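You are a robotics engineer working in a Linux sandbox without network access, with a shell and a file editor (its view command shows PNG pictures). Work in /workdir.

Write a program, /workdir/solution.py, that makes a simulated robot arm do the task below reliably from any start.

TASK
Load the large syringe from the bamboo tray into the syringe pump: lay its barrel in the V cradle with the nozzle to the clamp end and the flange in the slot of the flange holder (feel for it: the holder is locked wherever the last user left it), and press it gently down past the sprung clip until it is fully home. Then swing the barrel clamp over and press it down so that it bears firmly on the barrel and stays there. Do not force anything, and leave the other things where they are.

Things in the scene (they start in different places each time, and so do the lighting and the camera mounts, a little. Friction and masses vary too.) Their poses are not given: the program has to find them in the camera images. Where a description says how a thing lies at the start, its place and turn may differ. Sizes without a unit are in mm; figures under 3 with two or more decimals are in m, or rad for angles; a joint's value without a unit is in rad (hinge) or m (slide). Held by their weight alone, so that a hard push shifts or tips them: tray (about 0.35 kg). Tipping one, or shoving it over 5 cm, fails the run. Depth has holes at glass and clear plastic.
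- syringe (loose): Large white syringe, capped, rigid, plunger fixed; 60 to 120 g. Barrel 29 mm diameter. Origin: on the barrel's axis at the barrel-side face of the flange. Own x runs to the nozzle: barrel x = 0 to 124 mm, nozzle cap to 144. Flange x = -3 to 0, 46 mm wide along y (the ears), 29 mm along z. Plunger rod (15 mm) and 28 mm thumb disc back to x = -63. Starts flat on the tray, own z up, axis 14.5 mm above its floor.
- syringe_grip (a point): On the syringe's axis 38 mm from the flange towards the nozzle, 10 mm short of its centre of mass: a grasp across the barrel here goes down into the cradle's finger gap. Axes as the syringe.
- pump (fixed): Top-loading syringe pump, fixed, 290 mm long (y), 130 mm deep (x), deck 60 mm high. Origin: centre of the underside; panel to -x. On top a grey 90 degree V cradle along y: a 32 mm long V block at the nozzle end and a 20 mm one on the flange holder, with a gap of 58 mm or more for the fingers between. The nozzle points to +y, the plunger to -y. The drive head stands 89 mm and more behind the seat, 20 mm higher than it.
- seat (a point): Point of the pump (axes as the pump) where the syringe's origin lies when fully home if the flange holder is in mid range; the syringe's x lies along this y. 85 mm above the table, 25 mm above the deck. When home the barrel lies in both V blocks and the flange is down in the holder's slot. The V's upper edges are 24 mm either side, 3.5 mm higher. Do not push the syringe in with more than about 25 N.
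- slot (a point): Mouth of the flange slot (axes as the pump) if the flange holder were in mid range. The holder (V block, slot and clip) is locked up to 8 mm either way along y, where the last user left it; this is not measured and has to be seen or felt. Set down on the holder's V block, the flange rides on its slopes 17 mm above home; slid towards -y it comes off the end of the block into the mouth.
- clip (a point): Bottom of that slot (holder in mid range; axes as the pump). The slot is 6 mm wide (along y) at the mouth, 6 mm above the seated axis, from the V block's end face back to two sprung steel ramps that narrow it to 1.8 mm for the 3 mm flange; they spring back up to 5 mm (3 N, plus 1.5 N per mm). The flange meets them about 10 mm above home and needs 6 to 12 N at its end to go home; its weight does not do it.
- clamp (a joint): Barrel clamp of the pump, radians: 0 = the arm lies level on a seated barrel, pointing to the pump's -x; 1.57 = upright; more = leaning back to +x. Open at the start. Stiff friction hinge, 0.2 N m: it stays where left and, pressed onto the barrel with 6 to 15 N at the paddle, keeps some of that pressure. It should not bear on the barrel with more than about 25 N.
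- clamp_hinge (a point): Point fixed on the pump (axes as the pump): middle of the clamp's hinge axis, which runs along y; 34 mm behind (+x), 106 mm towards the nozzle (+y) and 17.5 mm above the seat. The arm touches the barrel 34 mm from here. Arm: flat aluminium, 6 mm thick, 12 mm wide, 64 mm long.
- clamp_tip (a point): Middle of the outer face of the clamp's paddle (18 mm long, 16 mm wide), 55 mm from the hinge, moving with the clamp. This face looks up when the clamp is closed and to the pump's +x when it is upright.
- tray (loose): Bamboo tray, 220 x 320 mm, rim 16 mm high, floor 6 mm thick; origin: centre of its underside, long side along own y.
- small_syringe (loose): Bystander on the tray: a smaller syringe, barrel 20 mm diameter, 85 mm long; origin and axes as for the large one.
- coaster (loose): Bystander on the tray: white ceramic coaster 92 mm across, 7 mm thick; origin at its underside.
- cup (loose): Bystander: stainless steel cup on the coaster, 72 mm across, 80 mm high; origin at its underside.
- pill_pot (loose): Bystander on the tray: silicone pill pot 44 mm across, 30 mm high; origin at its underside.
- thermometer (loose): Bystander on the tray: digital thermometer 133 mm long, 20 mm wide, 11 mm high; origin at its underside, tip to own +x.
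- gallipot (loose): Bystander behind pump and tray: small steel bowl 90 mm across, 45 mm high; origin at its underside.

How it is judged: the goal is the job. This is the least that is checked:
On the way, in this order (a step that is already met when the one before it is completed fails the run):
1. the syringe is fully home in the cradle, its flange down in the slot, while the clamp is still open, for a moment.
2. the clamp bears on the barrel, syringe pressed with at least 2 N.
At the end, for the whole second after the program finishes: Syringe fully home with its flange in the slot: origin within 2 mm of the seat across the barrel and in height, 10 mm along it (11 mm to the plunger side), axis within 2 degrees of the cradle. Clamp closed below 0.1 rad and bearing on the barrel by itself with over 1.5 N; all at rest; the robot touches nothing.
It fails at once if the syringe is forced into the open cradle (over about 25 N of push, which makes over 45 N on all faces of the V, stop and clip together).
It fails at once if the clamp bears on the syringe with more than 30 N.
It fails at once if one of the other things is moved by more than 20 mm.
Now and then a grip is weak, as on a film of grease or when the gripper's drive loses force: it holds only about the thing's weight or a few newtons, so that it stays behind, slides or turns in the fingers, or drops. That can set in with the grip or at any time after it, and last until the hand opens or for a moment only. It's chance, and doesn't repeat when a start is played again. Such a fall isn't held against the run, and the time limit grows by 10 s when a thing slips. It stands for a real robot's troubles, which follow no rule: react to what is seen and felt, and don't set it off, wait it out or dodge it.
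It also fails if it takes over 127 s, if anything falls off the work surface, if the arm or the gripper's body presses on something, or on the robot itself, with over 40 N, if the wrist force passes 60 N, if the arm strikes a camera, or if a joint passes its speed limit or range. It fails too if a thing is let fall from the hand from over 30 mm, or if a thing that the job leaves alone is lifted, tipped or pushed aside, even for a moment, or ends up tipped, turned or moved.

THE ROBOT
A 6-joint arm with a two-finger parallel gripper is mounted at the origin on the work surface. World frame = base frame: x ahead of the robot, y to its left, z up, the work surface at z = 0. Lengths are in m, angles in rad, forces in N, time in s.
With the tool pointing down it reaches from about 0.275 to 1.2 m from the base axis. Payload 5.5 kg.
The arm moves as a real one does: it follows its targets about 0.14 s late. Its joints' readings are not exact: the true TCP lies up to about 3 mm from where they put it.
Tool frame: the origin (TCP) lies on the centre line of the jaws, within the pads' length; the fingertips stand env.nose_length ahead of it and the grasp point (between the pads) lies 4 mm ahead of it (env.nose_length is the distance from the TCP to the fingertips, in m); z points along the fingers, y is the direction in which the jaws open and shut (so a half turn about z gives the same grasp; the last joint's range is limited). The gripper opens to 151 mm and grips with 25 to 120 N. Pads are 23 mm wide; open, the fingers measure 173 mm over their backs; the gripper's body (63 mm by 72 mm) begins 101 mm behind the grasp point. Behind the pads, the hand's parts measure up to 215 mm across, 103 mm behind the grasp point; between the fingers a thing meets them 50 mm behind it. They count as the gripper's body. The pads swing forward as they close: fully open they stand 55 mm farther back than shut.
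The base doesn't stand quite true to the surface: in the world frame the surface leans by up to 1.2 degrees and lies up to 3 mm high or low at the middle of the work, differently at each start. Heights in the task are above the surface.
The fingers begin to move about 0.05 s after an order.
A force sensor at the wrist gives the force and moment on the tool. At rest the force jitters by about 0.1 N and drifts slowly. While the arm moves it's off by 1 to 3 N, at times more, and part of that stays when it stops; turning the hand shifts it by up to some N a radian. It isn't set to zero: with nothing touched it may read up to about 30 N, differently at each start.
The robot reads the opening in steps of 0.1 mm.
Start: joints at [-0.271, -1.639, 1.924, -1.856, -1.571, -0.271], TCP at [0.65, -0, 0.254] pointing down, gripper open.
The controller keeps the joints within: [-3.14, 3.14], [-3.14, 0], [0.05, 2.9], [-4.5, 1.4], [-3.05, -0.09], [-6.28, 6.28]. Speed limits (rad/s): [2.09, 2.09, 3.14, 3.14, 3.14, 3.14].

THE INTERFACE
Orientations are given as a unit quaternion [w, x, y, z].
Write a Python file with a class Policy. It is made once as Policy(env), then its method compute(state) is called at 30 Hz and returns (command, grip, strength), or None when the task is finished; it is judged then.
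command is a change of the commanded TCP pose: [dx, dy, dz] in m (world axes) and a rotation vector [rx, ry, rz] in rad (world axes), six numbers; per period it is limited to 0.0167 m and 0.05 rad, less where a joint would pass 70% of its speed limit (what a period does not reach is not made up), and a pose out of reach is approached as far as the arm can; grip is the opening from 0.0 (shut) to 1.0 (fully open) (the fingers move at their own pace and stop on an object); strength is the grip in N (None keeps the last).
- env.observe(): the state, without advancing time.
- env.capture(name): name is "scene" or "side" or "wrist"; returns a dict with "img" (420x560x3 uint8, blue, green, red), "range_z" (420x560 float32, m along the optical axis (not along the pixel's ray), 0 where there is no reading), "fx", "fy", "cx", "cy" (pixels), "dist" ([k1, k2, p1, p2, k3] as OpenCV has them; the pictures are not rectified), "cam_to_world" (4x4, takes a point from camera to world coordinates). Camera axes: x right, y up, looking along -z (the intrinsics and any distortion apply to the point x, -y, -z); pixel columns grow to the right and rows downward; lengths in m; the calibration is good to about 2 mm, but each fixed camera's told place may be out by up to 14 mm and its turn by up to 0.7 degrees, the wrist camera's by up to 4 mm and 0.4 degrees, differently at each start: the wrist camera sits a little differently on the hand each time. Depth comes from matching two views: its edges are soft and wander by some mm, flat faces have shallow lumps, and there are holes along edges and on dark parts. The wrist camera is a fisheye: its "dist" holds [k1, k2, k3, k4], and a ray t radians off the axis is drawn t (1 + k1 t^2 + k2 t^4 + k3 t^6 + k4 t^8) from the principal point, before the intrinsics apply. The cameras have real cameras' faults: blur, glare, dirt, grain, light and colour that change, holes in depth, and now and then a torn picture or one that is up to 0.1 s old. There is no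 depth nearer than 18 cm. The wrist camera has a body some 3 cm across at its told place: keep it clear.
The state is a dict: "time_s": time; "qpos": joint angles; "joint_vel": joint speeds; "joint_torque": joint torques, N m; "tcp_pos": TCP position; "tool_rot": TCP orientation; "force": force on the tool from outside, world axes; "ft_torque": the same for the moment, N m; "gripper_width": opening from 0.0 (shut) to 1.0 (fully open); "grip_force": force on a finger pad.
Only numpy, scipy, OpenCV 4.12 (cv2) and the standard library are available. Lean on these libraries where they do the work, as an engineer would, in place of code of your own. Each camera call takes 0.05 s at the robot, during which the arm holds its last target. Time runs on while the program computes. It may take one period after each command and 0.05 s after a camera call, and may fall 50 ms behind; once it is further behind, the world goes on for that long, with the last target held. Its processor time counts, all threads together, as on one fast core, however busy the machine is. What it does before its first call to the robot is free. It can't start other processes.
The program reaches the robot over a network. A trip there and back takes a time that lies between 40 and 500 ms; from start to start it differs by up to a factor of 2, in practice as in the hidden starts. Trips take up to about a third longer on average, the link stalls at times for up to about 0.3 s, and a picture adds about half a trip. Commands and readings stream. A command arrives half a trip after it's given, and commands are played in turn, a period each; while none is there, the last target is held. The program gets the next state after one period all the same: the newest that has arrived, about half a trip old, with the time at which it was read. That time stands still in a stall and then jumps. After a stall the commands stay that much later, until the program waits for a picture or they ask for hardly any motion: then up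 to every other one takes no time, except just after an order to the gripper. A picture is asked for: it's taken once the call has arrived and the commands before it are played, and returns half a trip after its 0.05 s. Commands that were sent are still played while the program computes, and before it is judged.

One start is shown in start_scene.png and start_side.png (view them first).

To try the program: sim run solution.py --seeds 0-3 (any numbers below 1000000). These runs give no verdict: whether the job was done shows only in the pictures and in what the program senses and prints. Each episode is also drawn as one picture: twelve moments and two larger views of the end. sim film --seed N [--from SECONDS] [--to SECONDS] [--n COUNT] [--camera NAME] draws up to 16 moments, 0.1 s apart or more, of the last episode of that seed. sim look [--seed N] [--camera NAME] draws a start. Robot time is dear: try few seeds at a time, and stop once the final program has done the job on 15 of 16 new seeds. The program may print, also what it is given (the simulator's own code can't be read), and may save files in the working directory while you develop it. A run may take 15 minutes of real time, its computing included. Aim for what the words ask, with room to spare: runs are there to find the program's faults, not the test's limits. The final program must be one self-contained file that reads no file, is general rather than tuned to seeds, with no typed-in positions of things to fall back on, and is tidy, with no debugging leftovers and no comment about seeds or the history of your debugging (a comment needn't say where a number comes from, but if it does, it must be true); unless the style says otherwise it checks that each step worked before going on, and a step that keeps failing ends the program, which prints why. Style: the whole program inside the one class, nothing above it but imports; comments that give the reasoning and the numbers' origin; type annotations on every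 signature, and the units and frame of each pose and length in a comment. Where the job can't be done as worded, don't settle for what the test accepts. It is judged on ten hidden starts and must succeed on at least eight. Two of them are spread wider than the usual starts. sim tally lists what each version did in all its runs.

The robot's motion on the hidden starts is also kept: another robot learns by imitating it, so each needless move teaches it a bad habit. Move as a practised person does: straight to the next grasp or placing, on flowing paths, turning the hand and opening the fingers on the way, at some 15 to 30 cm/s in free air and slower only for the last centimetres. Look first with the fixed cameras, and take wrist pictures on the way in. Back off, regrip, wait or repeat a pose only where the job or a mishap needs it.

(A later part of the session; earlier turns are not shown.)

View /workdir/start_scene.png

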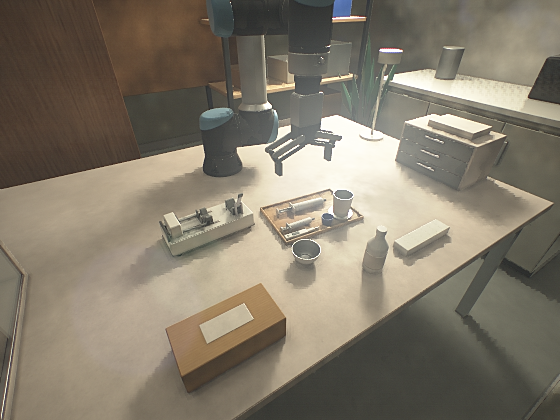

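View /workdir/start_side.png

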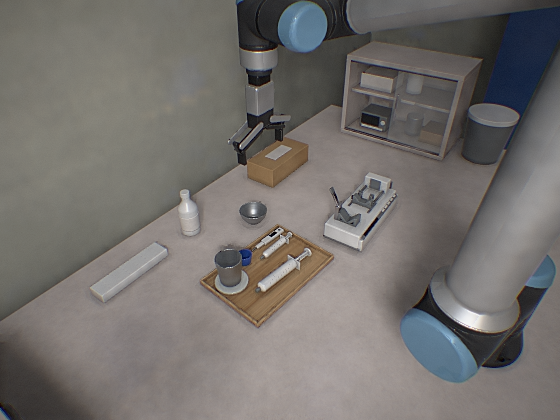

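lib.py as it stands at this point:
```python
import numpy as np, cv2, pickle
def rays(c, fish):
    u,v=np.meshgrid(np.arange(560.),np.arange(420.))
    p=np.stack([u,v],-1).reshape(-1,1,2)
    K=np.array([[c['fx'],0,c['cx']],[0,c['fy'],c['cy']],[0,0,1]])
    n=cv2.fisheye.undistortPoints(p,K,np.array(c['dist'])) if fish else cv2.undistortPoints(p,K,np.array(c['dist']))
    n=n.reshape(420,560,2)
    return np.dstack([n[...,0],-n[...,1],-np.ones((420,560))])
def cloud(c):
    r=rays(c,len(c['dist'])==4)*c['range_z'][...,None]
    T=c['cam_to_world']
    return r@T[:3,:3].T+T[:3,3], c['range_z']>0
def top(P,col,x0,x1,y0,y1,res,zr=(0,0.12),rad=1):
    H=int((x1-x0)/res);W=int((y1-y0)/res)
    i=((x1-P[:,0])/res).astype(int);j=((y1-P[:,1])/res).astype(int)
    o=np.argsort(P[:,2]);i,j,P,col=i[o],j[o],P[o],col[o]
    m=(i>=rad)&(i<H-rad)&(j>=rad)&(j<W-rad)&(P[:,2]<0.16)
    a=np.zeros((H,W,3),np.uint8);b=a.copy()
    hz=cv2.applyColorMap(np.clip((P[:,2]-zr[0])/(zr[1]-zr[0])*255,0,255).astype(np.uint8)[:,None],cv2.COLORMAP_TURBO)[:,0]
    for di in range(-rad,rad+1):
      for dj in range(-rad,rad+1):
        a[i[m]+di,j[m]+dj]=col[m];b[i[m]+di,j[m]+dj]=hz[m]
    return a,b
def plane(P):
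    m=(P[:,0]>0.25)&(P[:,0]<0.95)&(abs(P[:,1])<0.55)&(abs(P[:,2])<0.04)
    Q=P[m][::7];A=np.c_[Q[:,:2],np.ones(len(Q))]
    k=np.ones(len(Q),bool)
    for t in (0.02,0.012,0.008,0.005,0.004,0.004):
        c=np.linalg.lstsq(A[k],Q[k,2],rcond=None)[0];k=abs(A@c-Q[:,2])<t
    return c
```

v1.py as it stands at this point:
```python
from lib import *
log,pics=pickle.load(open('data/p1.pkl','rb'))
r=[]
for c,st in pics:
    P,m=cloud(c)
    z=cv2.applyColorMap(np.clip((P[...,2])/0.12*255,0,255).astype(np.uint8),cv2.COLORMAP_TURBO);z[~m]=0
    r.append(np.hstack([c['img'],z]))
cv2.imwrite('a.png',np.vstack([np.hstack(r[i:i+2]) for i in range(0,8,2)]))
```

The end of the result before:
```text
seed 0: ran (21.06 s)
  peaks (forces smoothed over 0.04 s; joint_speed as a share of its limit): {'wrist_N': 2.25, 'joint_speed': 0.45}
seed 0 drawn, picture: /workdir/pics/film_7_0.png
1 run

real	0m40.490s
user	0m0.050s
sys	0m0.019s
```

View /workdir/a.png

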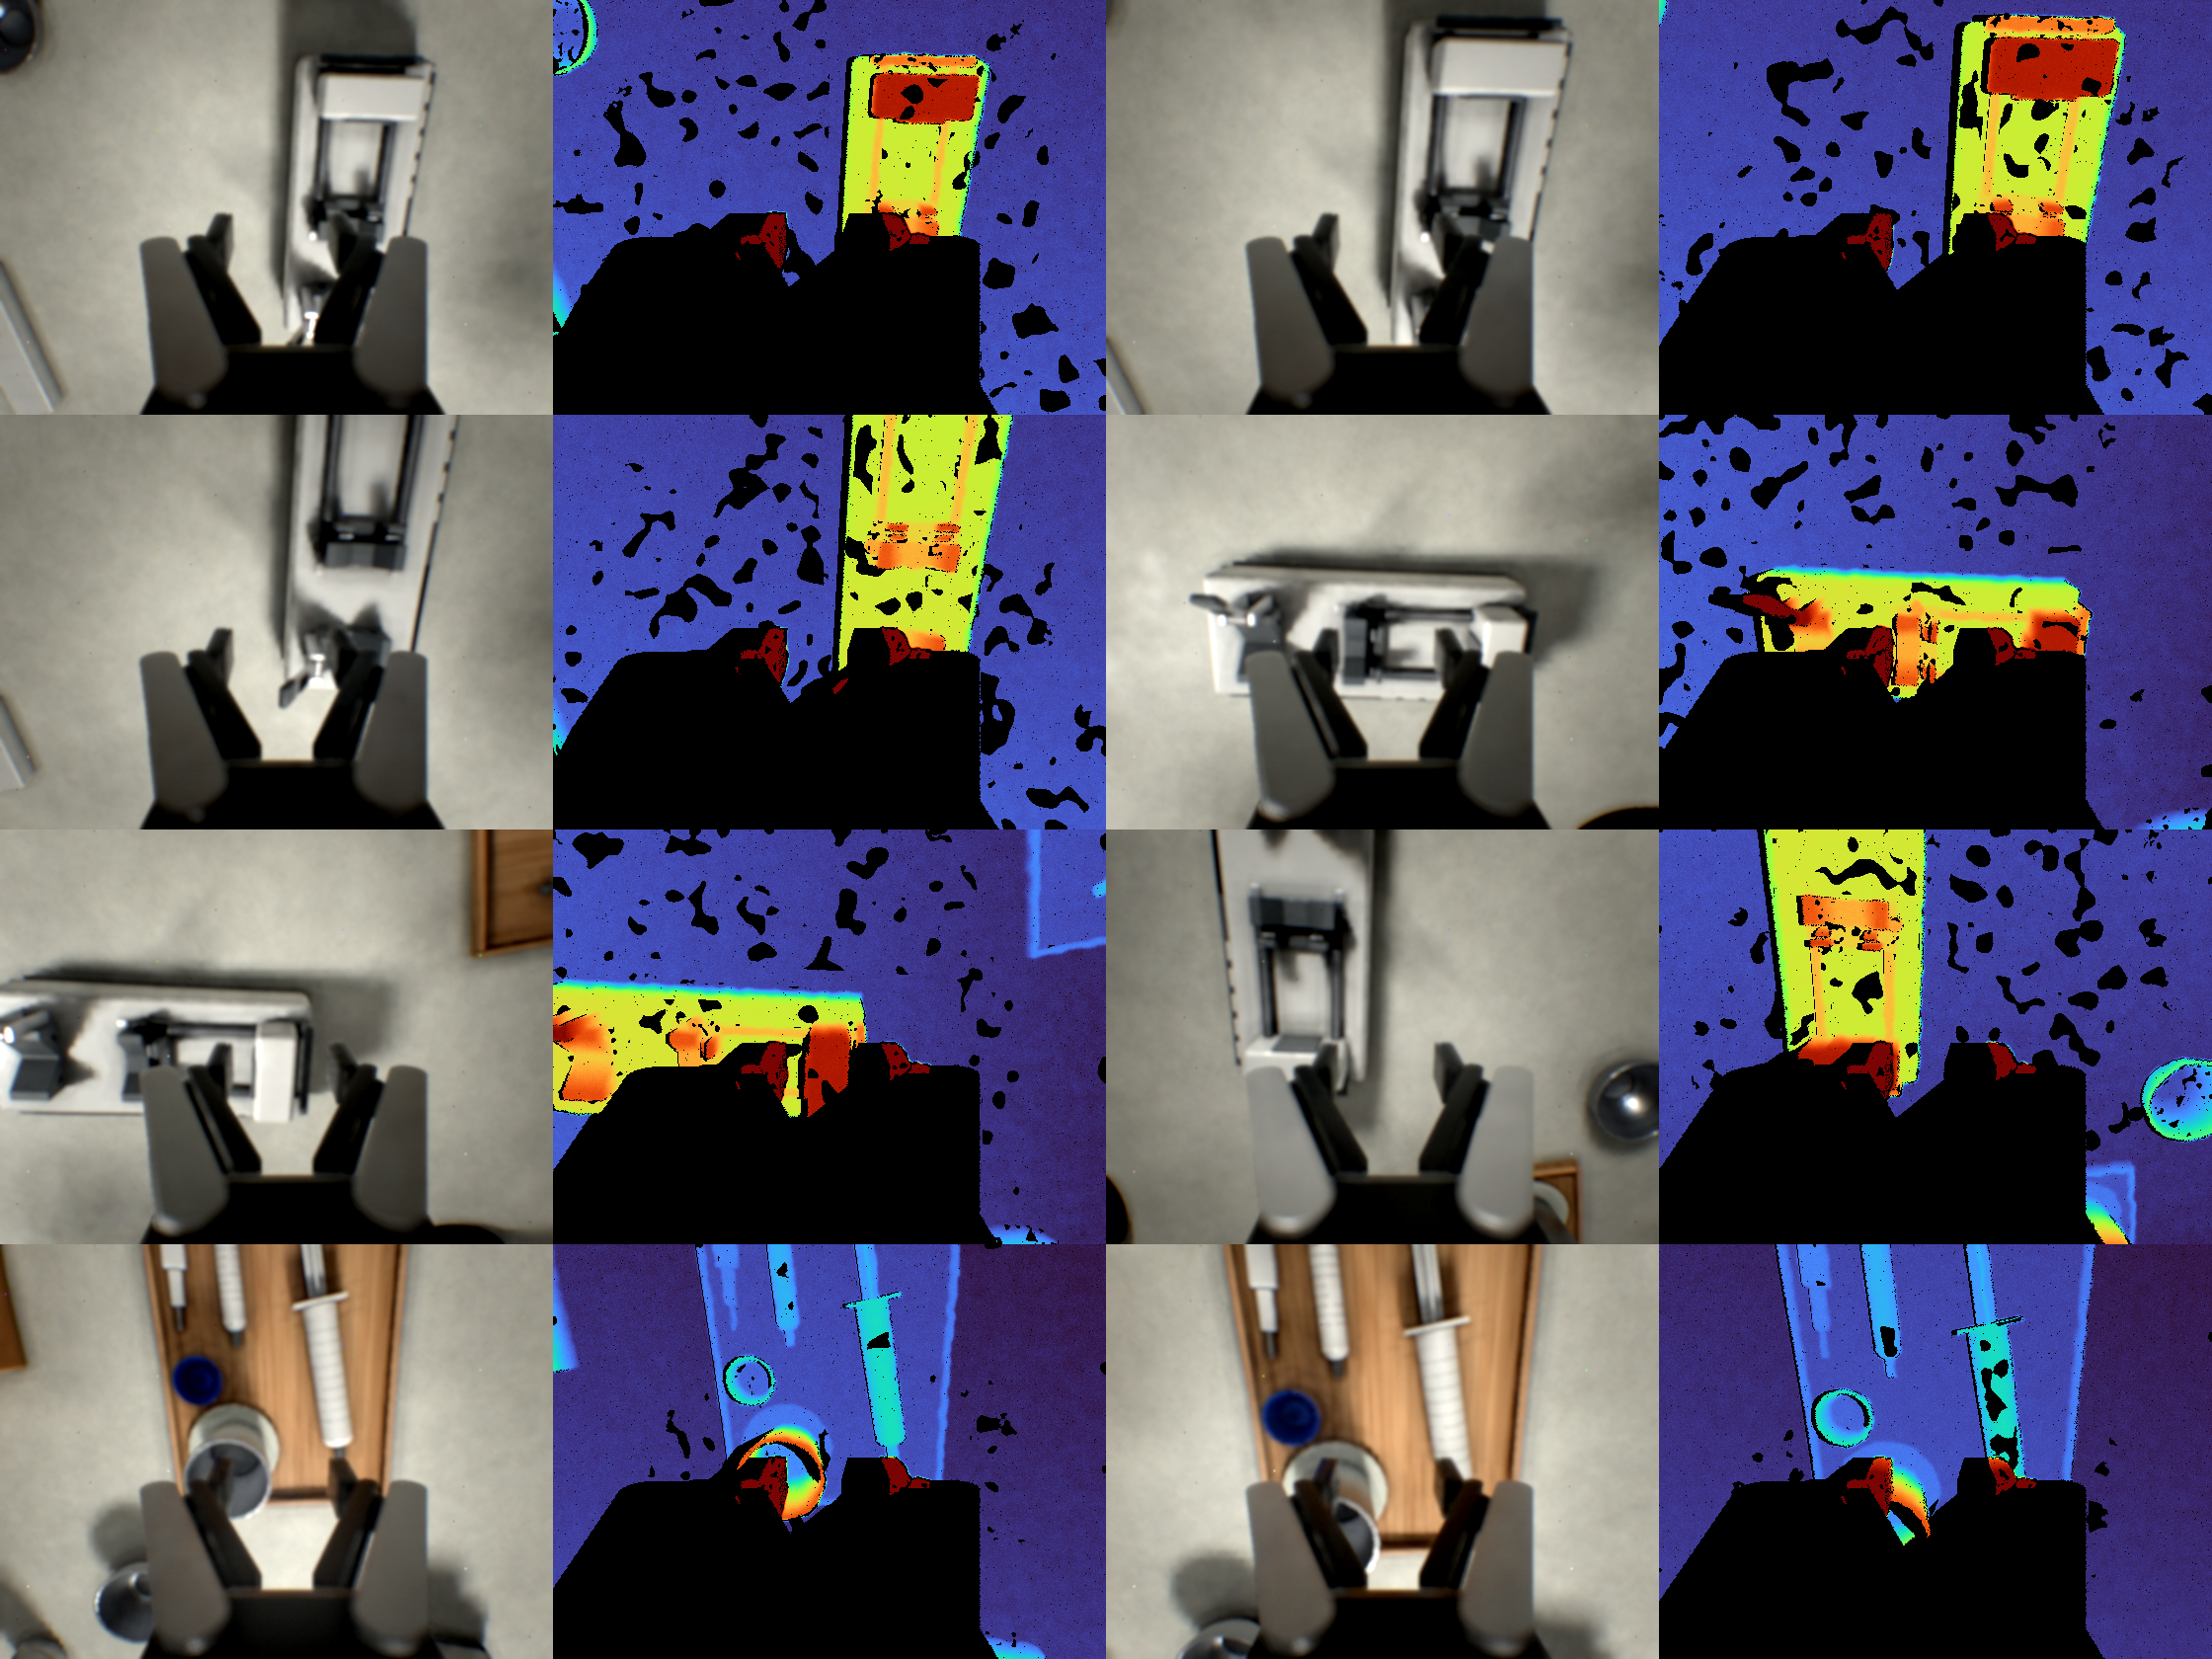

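```bash
cd /workdir; cat > v1.py <<'E'
from lib import *
np.set_printoptions(precision=4,suppress=True,linewidth=150)
log,pics=pickle.load(open('data/p1.pkl','rb'))
for st,p,g in log[:130:3]: print(round(st['time_s'],3),st['tcp_pos'],p,st['force'],round(st['gripper_width'],3))
r=[]
for c,st in pics:
    P,m=cloud(c);print(st['tcp_pos'],c['cam_to_world'][:3,3],plane(P[m]))
    r.append(top(P[m],c['img'][m],0.3,0.7,-0.35,0.35,0.001)[1])
cv2.imwrite('a.png',np.vstack([np.hstack(r[i:i+2]) for i in range(0,8,2)]))
E
python3 v1.py
```

View /workdir/a.png

```text
0.0 [ 0.65  -0.     0.254] [0.6499 0.0001 0.254 ] [  6.2937  12.1578 -20.3683] 1.0
0.0 [ 0.65  -0.     0.254] [0.6486 0.0017 0.2537] [  6.2937  12.1578 -20.3683] 1.0
0.017 [ 0.65  -0.     0.254] [0.6456 0.0053 0.2532] [  6.3869  12.2044 -20.3445] 1.0
0.117 [ 0.65  -0.     0.254] [0.6411 0.0107 0.2523] [  6.4023  12.172  -20.3754] 1.0
0.225 [ 0.65  -0.     0.254] [0.6352 0.0178 0.2512] [  6.4741  12.2041 -20.4626] 1.0
0.325 [0.6498 0.0003 0.254 ] [0.6279 0.0266 0.2498] [  6.4063  11.901  -20.105 ] 0.94
0.425 [0.6486 0.0016 0.2537] [0.6193 0.0368 0.2482] [  6.2633  11.7046 -20.0618] 0.85
0.517 [0.6463 0.0044 0.2533] [0.6097 0.0483 0.2464] [  6.7481  11.8374 -20.7423] 0.748
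0.625 [0.642  0.0097 0.2525] [0.5992 0.0609 0.2444] [  6.316   11.9192 -20.5819] 0.605
0.717 [0.637  0.0157 0.2515] [0.588  0.0744 0.2423] [  6.4375  11.6071 -20.7148] 0.498
0.825 [0.6298 0.0243 0.2502] [0.5763 0.0884 0.24  ] [  6.492   11.5148 -20.2568] 0.402
0.925 [0.622  0.0338 0.2487] [0.5643 0.1028 0.2378] [  7.1465  11.4305 -21.093 ] 0.4
1.017 [0.6137 0.0438 0.2471] [0.5523 0.1173 0.2355] [  7.8757  11.6683 -20.5407] 0.4
1.125 [0.6028 0.0569 0.2451] [0.5404 0.1316 0.2332] [  7.4096  11.9235 -20.4309] 0.4
1.217 [0.5928 0.0689 0.2432] [0.5288 0.1454 0.231 ] [  8.4241  11.656  -21.01  ] 0.4
1.325 [0.5805 0.0836 0.2409] [0.5178 0.1586 0.2289] [  7.1131  11.3927 -20.6446] 0.4
1.425 [0.5693 0.0972 0.2387] [0.5076 0.1709 0.227 ] [  8.1853  10.8213 -21.3341] 0.4
1.525 [0.5575 0.1113 0.2365] [0.4983 0.182  0.2253] [  7.6124  11.1967 -20.065 ] 0.4
1.625 [0.5456 0.1256 0.2342] [0.4902 0.1918 0.2237] [  8.3336  11.2113 -19.6779] 0.4
1.725 [0.534  0.1396 0.2321] [0.4833 0.2    0.2224] [  8.5747  11.0005 -20.751 ] 0.4
1.825 [0.5228 0.153  0.2299] [0.4778 0.2066 0.2214] [  8.3367  10.2516 -20.2862] 0.4
1.925 [0.5122 0.1656 0.2279] [0.4739 0.2114 0.2206] [  9.1766  10.2042 -20.562 ] 0.4
2.025 [0.5026 0.1771 0.2261] [0.4714 0.2143 0.2202] [  8.6284   9.9738 -20.9267] 0.4
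2.125 [0.494  0.1874 0.2244] [0.4706 0.2153 0.22  ] [  7.5773   9.6346 -20.544 ] 0.4
2.225 [0.4866 0.1963 0.223 ] [0.4706 0.2153 0.22  ] [  7.5265   9.2225 -20.2463] 0.4
2.317 [0.481  0.2029 0.222 ] [0.4706 0.2153 0.22  ] [  7.9168   9.7743 -19.8764] 0.4
2.425 [0.4759 0.209  0.221 ] [0.4706 0.2153 0.22  ] [  7.9104   9.2122 -20.8197] 0.4
3.125 [0.4706 0.2153 0.22  ] [0.471  0.2171 0.2152] [  8.413    8.7468 -20.6163] 0.4
3.225 [0.4706 0.2153 0.22  ] [0.4725 0.2251 0.195 ] [  8.4287   8.5416 -20.5749] 0.4
3.317 [0.4706 0.2153 0.22  ] [0.4741 0.233  0.1748] [  8.2925   8.5632 -20.584 ] 0.4
3.425 [0.4706 0.2153 0.22  ] [0.4744 0.2349 0.17  ] [  8.425    8.5696 -20.5887] 0.4
3.525 [0.4707 0.2153 0.2199] [0.4744 0.2349 0.17  ] [  8.3994   8.4013 -20.2847] 0.4
3.608 [0.4713 0.2167 0.2168] [0.4744 0.2349 0.17  ] [  7.9043   7.9017 -19.0638] 0.4
3.725 [0.4728 0.2232 0.2004] [0.4744 0.2349 0.17  ] [  7.557    8.3499 -19.5564] 0.4
4.417 [0.4744 0.2349 0.17  ] [0.4761 0.2435 0.1725] [  8.2665   9.0552 -20.3815] 0.4
4.525 [0.4745 0.2349 0.17  ] [0.4803 0.2651 0.1788] [  8.1001   9.0796 -20.381 ] 0.4
4.625 [0.4745 0.2349 0.17  ] [0.4849 0.2888 0.1857] [  8.0201   8.8159 -20.461 ] 0.4
4.725 [0.4745 0.2349 0.17  ] [0.4876 0.3026 0.1897] [  8.2978   8.9411 -20.5131] 0.4
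4.825 [0.4746 0.2357 0.1702] [0.4878 0.3036 0.19  ] [  7.8148   7.3898 -21.05  ] 0.4
4.925 [0.476  0.2436 0.1724] [0.4878 0.3036 0.19  ] [  7.9267   6.8517 -20.8586] 0.4
5.025 [0.4797 0.2611 0.1777] [0.4878 0.3036 0.19  ] [  8.3031   7.8772 -20.8373] 0.4
5.125 [0.484  0.2819 0.1839] [0.4878 0.3036 0.19  ] [  7.3701   9.7642 -20.6116] 0.4
5.825 [0.4878 0.3036 0.19  ] [0.4874 0.303  0.19  ] [  8.1838   8.5941 -20.5463] 0.4
5.925 [0.4878 0.3036 0.19  ] [0.4865 0.3017 0.19  ] [  8.2925   8.7137 -20.4647] 0.4
[0.4706 0.2153 0.22  ] [0.4568 0.1301 0.4216] [0.007  0.012  0.0022]
[0.4744 0.2349 0.17  ] [0.4605 0.1497 0.3718] [0.0069 0.0122 0.0022]
[0.4878 0.3036 0.19  ] [0.4739 0.2183 0.3916] [0.007  0.0127 0.0018]
[0.445  0.2406 0.19  ] [0.5302 0.2267 0.3916] [-0.0001  0.0163  0.0046]
[0.4259 0.1425 0.19  ] [0.5111 0.1287 0.3916] [0.001  0.015  0.0048]
[0.463 0.176 0.19 ] [0.4769 0.2611 0.3916] [-0.0039  0.0092  0.0079]
[ 0.54 -0.15  0.17] [ 0.5381 -0.2362  0.3716] [0.0055 0.0064 0.0026]
[ 0.54 -0.17  0.11] [ 0.5381 -0.2562  0.3117] [0.004  0.0002 0.0027]
```

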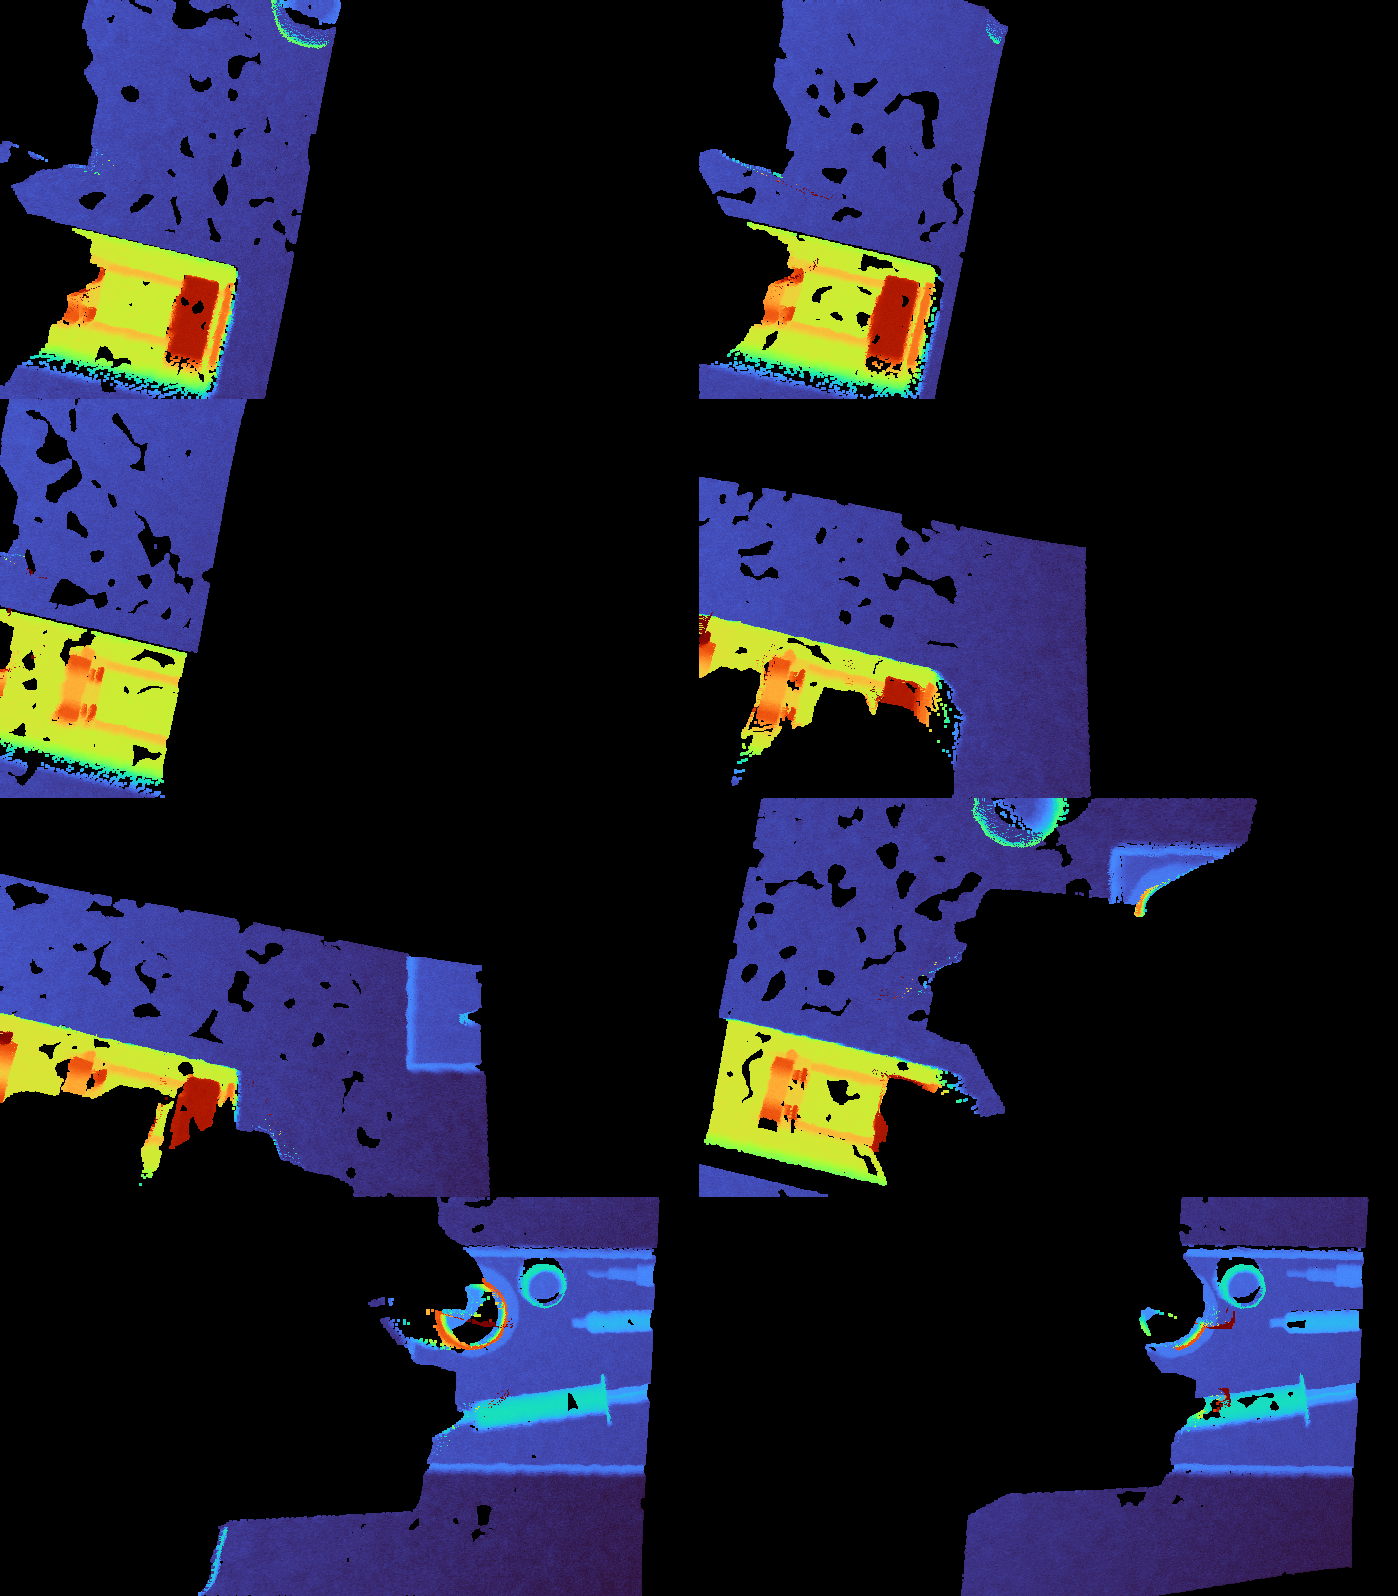

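```bash
cd /workdir; cat > v2.py <<'E'
from lib import *
np.set_printoptions(precision=1,suppress=True,linewidth=170)
log,pics=pickle.load(open('data/p1.pkl','rb'))
a=np.radians(-13.3);o=np.array([0.398,0.25])
r=[]
for k in (1,2,3,5):
    c=pics[k][0]
    P,m=cloud(c);P=P[m];pl=plane(P);n=np.array([-pl[0],-pl[1],1]);n/=np.linalg.norm(n)
    x=np.array([np.cos(a),np.sin(a),0]);x-=n*(n@x);y=np.cross(n,x)
    Q=(P-np.r_[o,pl@np.r_[o,1]])@np.c_[x,y,n]
    im=top(Q,c['img'][m],-0.075,0.075,-0.17,0.17,0.00025,(0.05,0.11),1)[1]
    for t in range(-160,170,20):
        j=int((170-t)*4);cv2.line(im,(j,0),(j,15),(255,255,255));cv2.putText(im,str(t),(j,28),0,0.4,(255,255,255))
    for t in range(-60,70,20):
        j=int((75-t)*4);cv2.line(im,(0,j),(15,j),(255,255,255));cv2.putText(im,str(t),(18,j),0,0.4,(255,255,255))
    r.append(im)
cv2.imwrite('a.png',np.vstack(r[:3]));cv2.imwrite('a2.png',r[3])
E
python3 v2.py
```

View /workdir/a.png

View /workdir/a2.png

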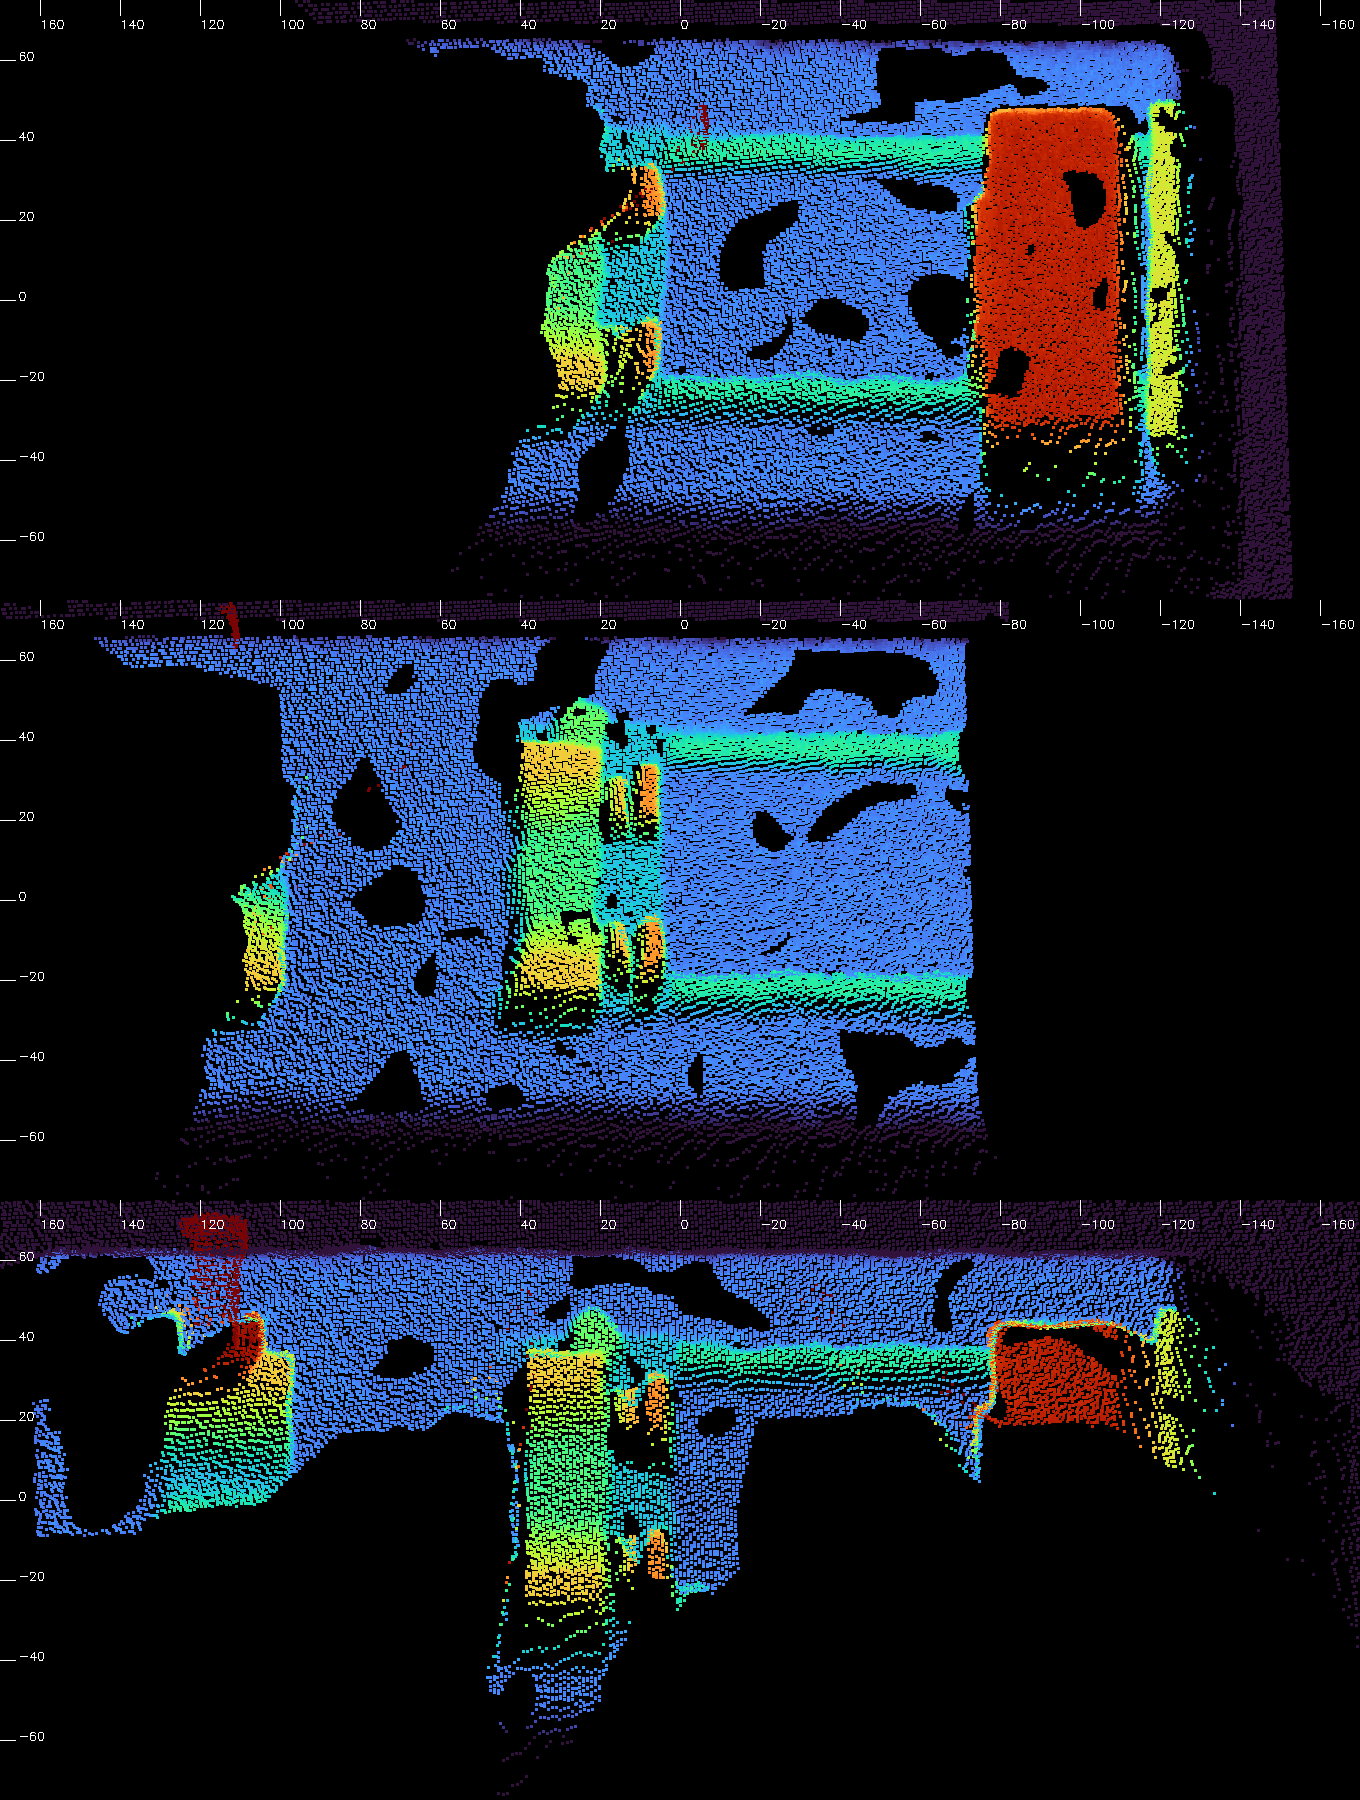

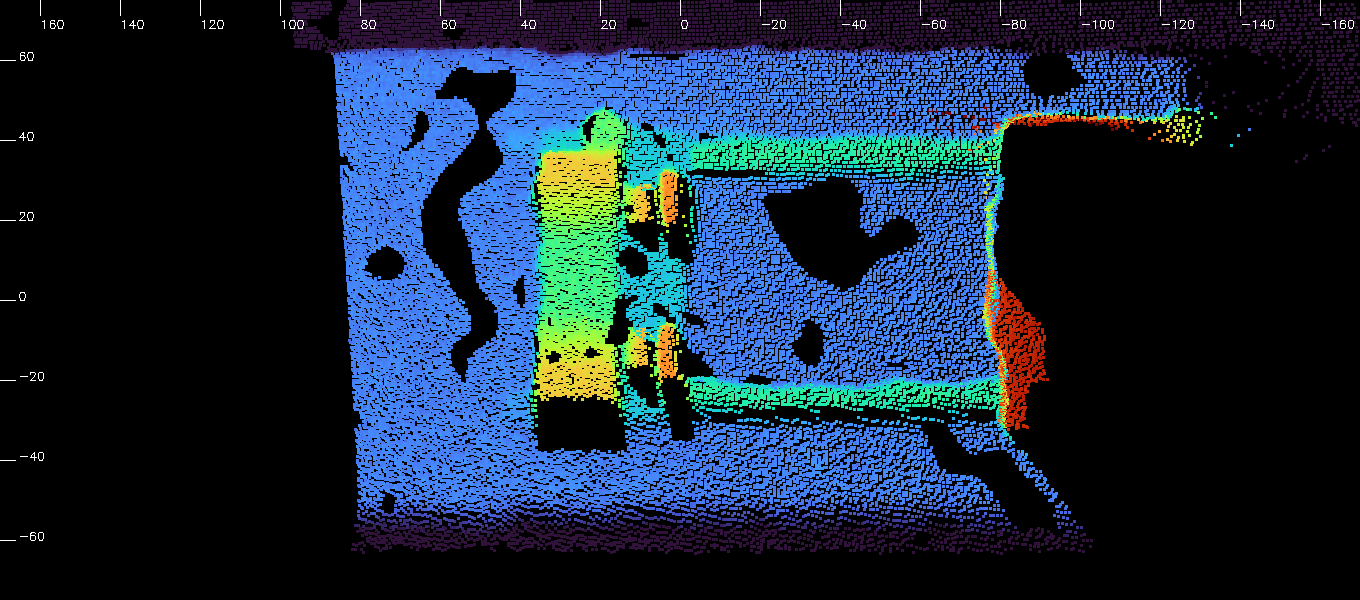

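```bash
cd /workdir; cat >> lib.py <<'E'
def scat(xy,xr,yr,s=6,title='',col=(0,0,0),im=None,grid=10):
    W=int((xr[1]-xr[0])*s);H=int((yr[1]-yr[0])*s)
    if im is None:
        im=np.full((H,W,3),255,np.uint8)
        for t in range(int(np.ceil(xr[0]/grid))*grid,int(xr[1]),grid):
            j=int((t-xr[0])*s);cv2.line(im,(j,0),(j,H),(220,220,220));cv2.putText(im,str(t),(j,H-3),0,0.35,(200,0,0))
        for t in range(int(np.ceil(yr[0]/grid))*grid,int(yr[1]),grid):
            j=int((yr[1]-t)*s);cv2.line(im,(0,j),(W,j),(220,220,220));cv2.putText(im,str(t),(0,j),0,0.35,(200,0,0))
        cv2.putText(im,title,(30,14),0,0.45,(0,0,200))
    j=((xy[:,0]-xr[0])*s).astype(int);i=((yr[1]-xy[:,1])*s).astype(int);m=(i>=0)&(i<H)&(j>=0)&(j<W)
    im[i[m],j[m]]=col
    return im
E
cat > v3.py <<'E'
from lib import *
log,pics=pickle.load(open('data/p1.pkl','rb'))
a=np.radians(-13.3);o=np.array([0.398,0.25])
def fr(k,a,o):
    c=pics[k][0]
    P,m=cloud(c);P=P[m];pl=plane(P);n=np.array([-pl[0],-pl[1],1]);n/=np.linalg.norm(n)
    x=np.array([np.cos(a),np.sin(a),0]);x-=n*(n@x);y=np.cross(n,x)
    return 1000*(P-np.r_[o,pl@np.r_[o,1]])@np.c_[x,y,n]
r=[]
for k in (2,5):
    Q=fr(k,a,o)-[8,13.5,0]
    r.append(np.hstack([scat(Q[(Q[:,1]>y0)&(Q[:,1]<y1)][:,[0,2]],(-85,65),(40,100),5,f'{k} y{y0}') for y0,y1 in((10,20),(-60,-30))]))
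    r.append(np.hstack([scat(Q[(Q[:,0]>y0)&(Q[:,0]<y1)][:,[1,2]],(-45,105),(40,100),5,f'{k} x{y0}') for y0,y1 in((14,22),(-24,-16))]))
Q=fr(7,np.radians(8),np.array([.5,-.255]))
r.append(np.hstack([scat(Q[(Q[:,1]>y0)&(Q[:,1]<y1)][:,[0,2]],(-75,75),(-10,50),5,f'{k} y{y0}') for y0,y1 in((10,40),(-40,-20))]))
r.append(np.hstack([scat(Q[(Q[:,0]>y0)&(Q[:,0]<y1)][:,[1,2]],(-75,75),(-10,50),5,f'{k} x{y0}') for y0,y1 in((-3,3),(17,21))]))
cv2.imwrite('a.png',np.vstack(r))
E
python3 v3.py
```

View /workdir/a.png

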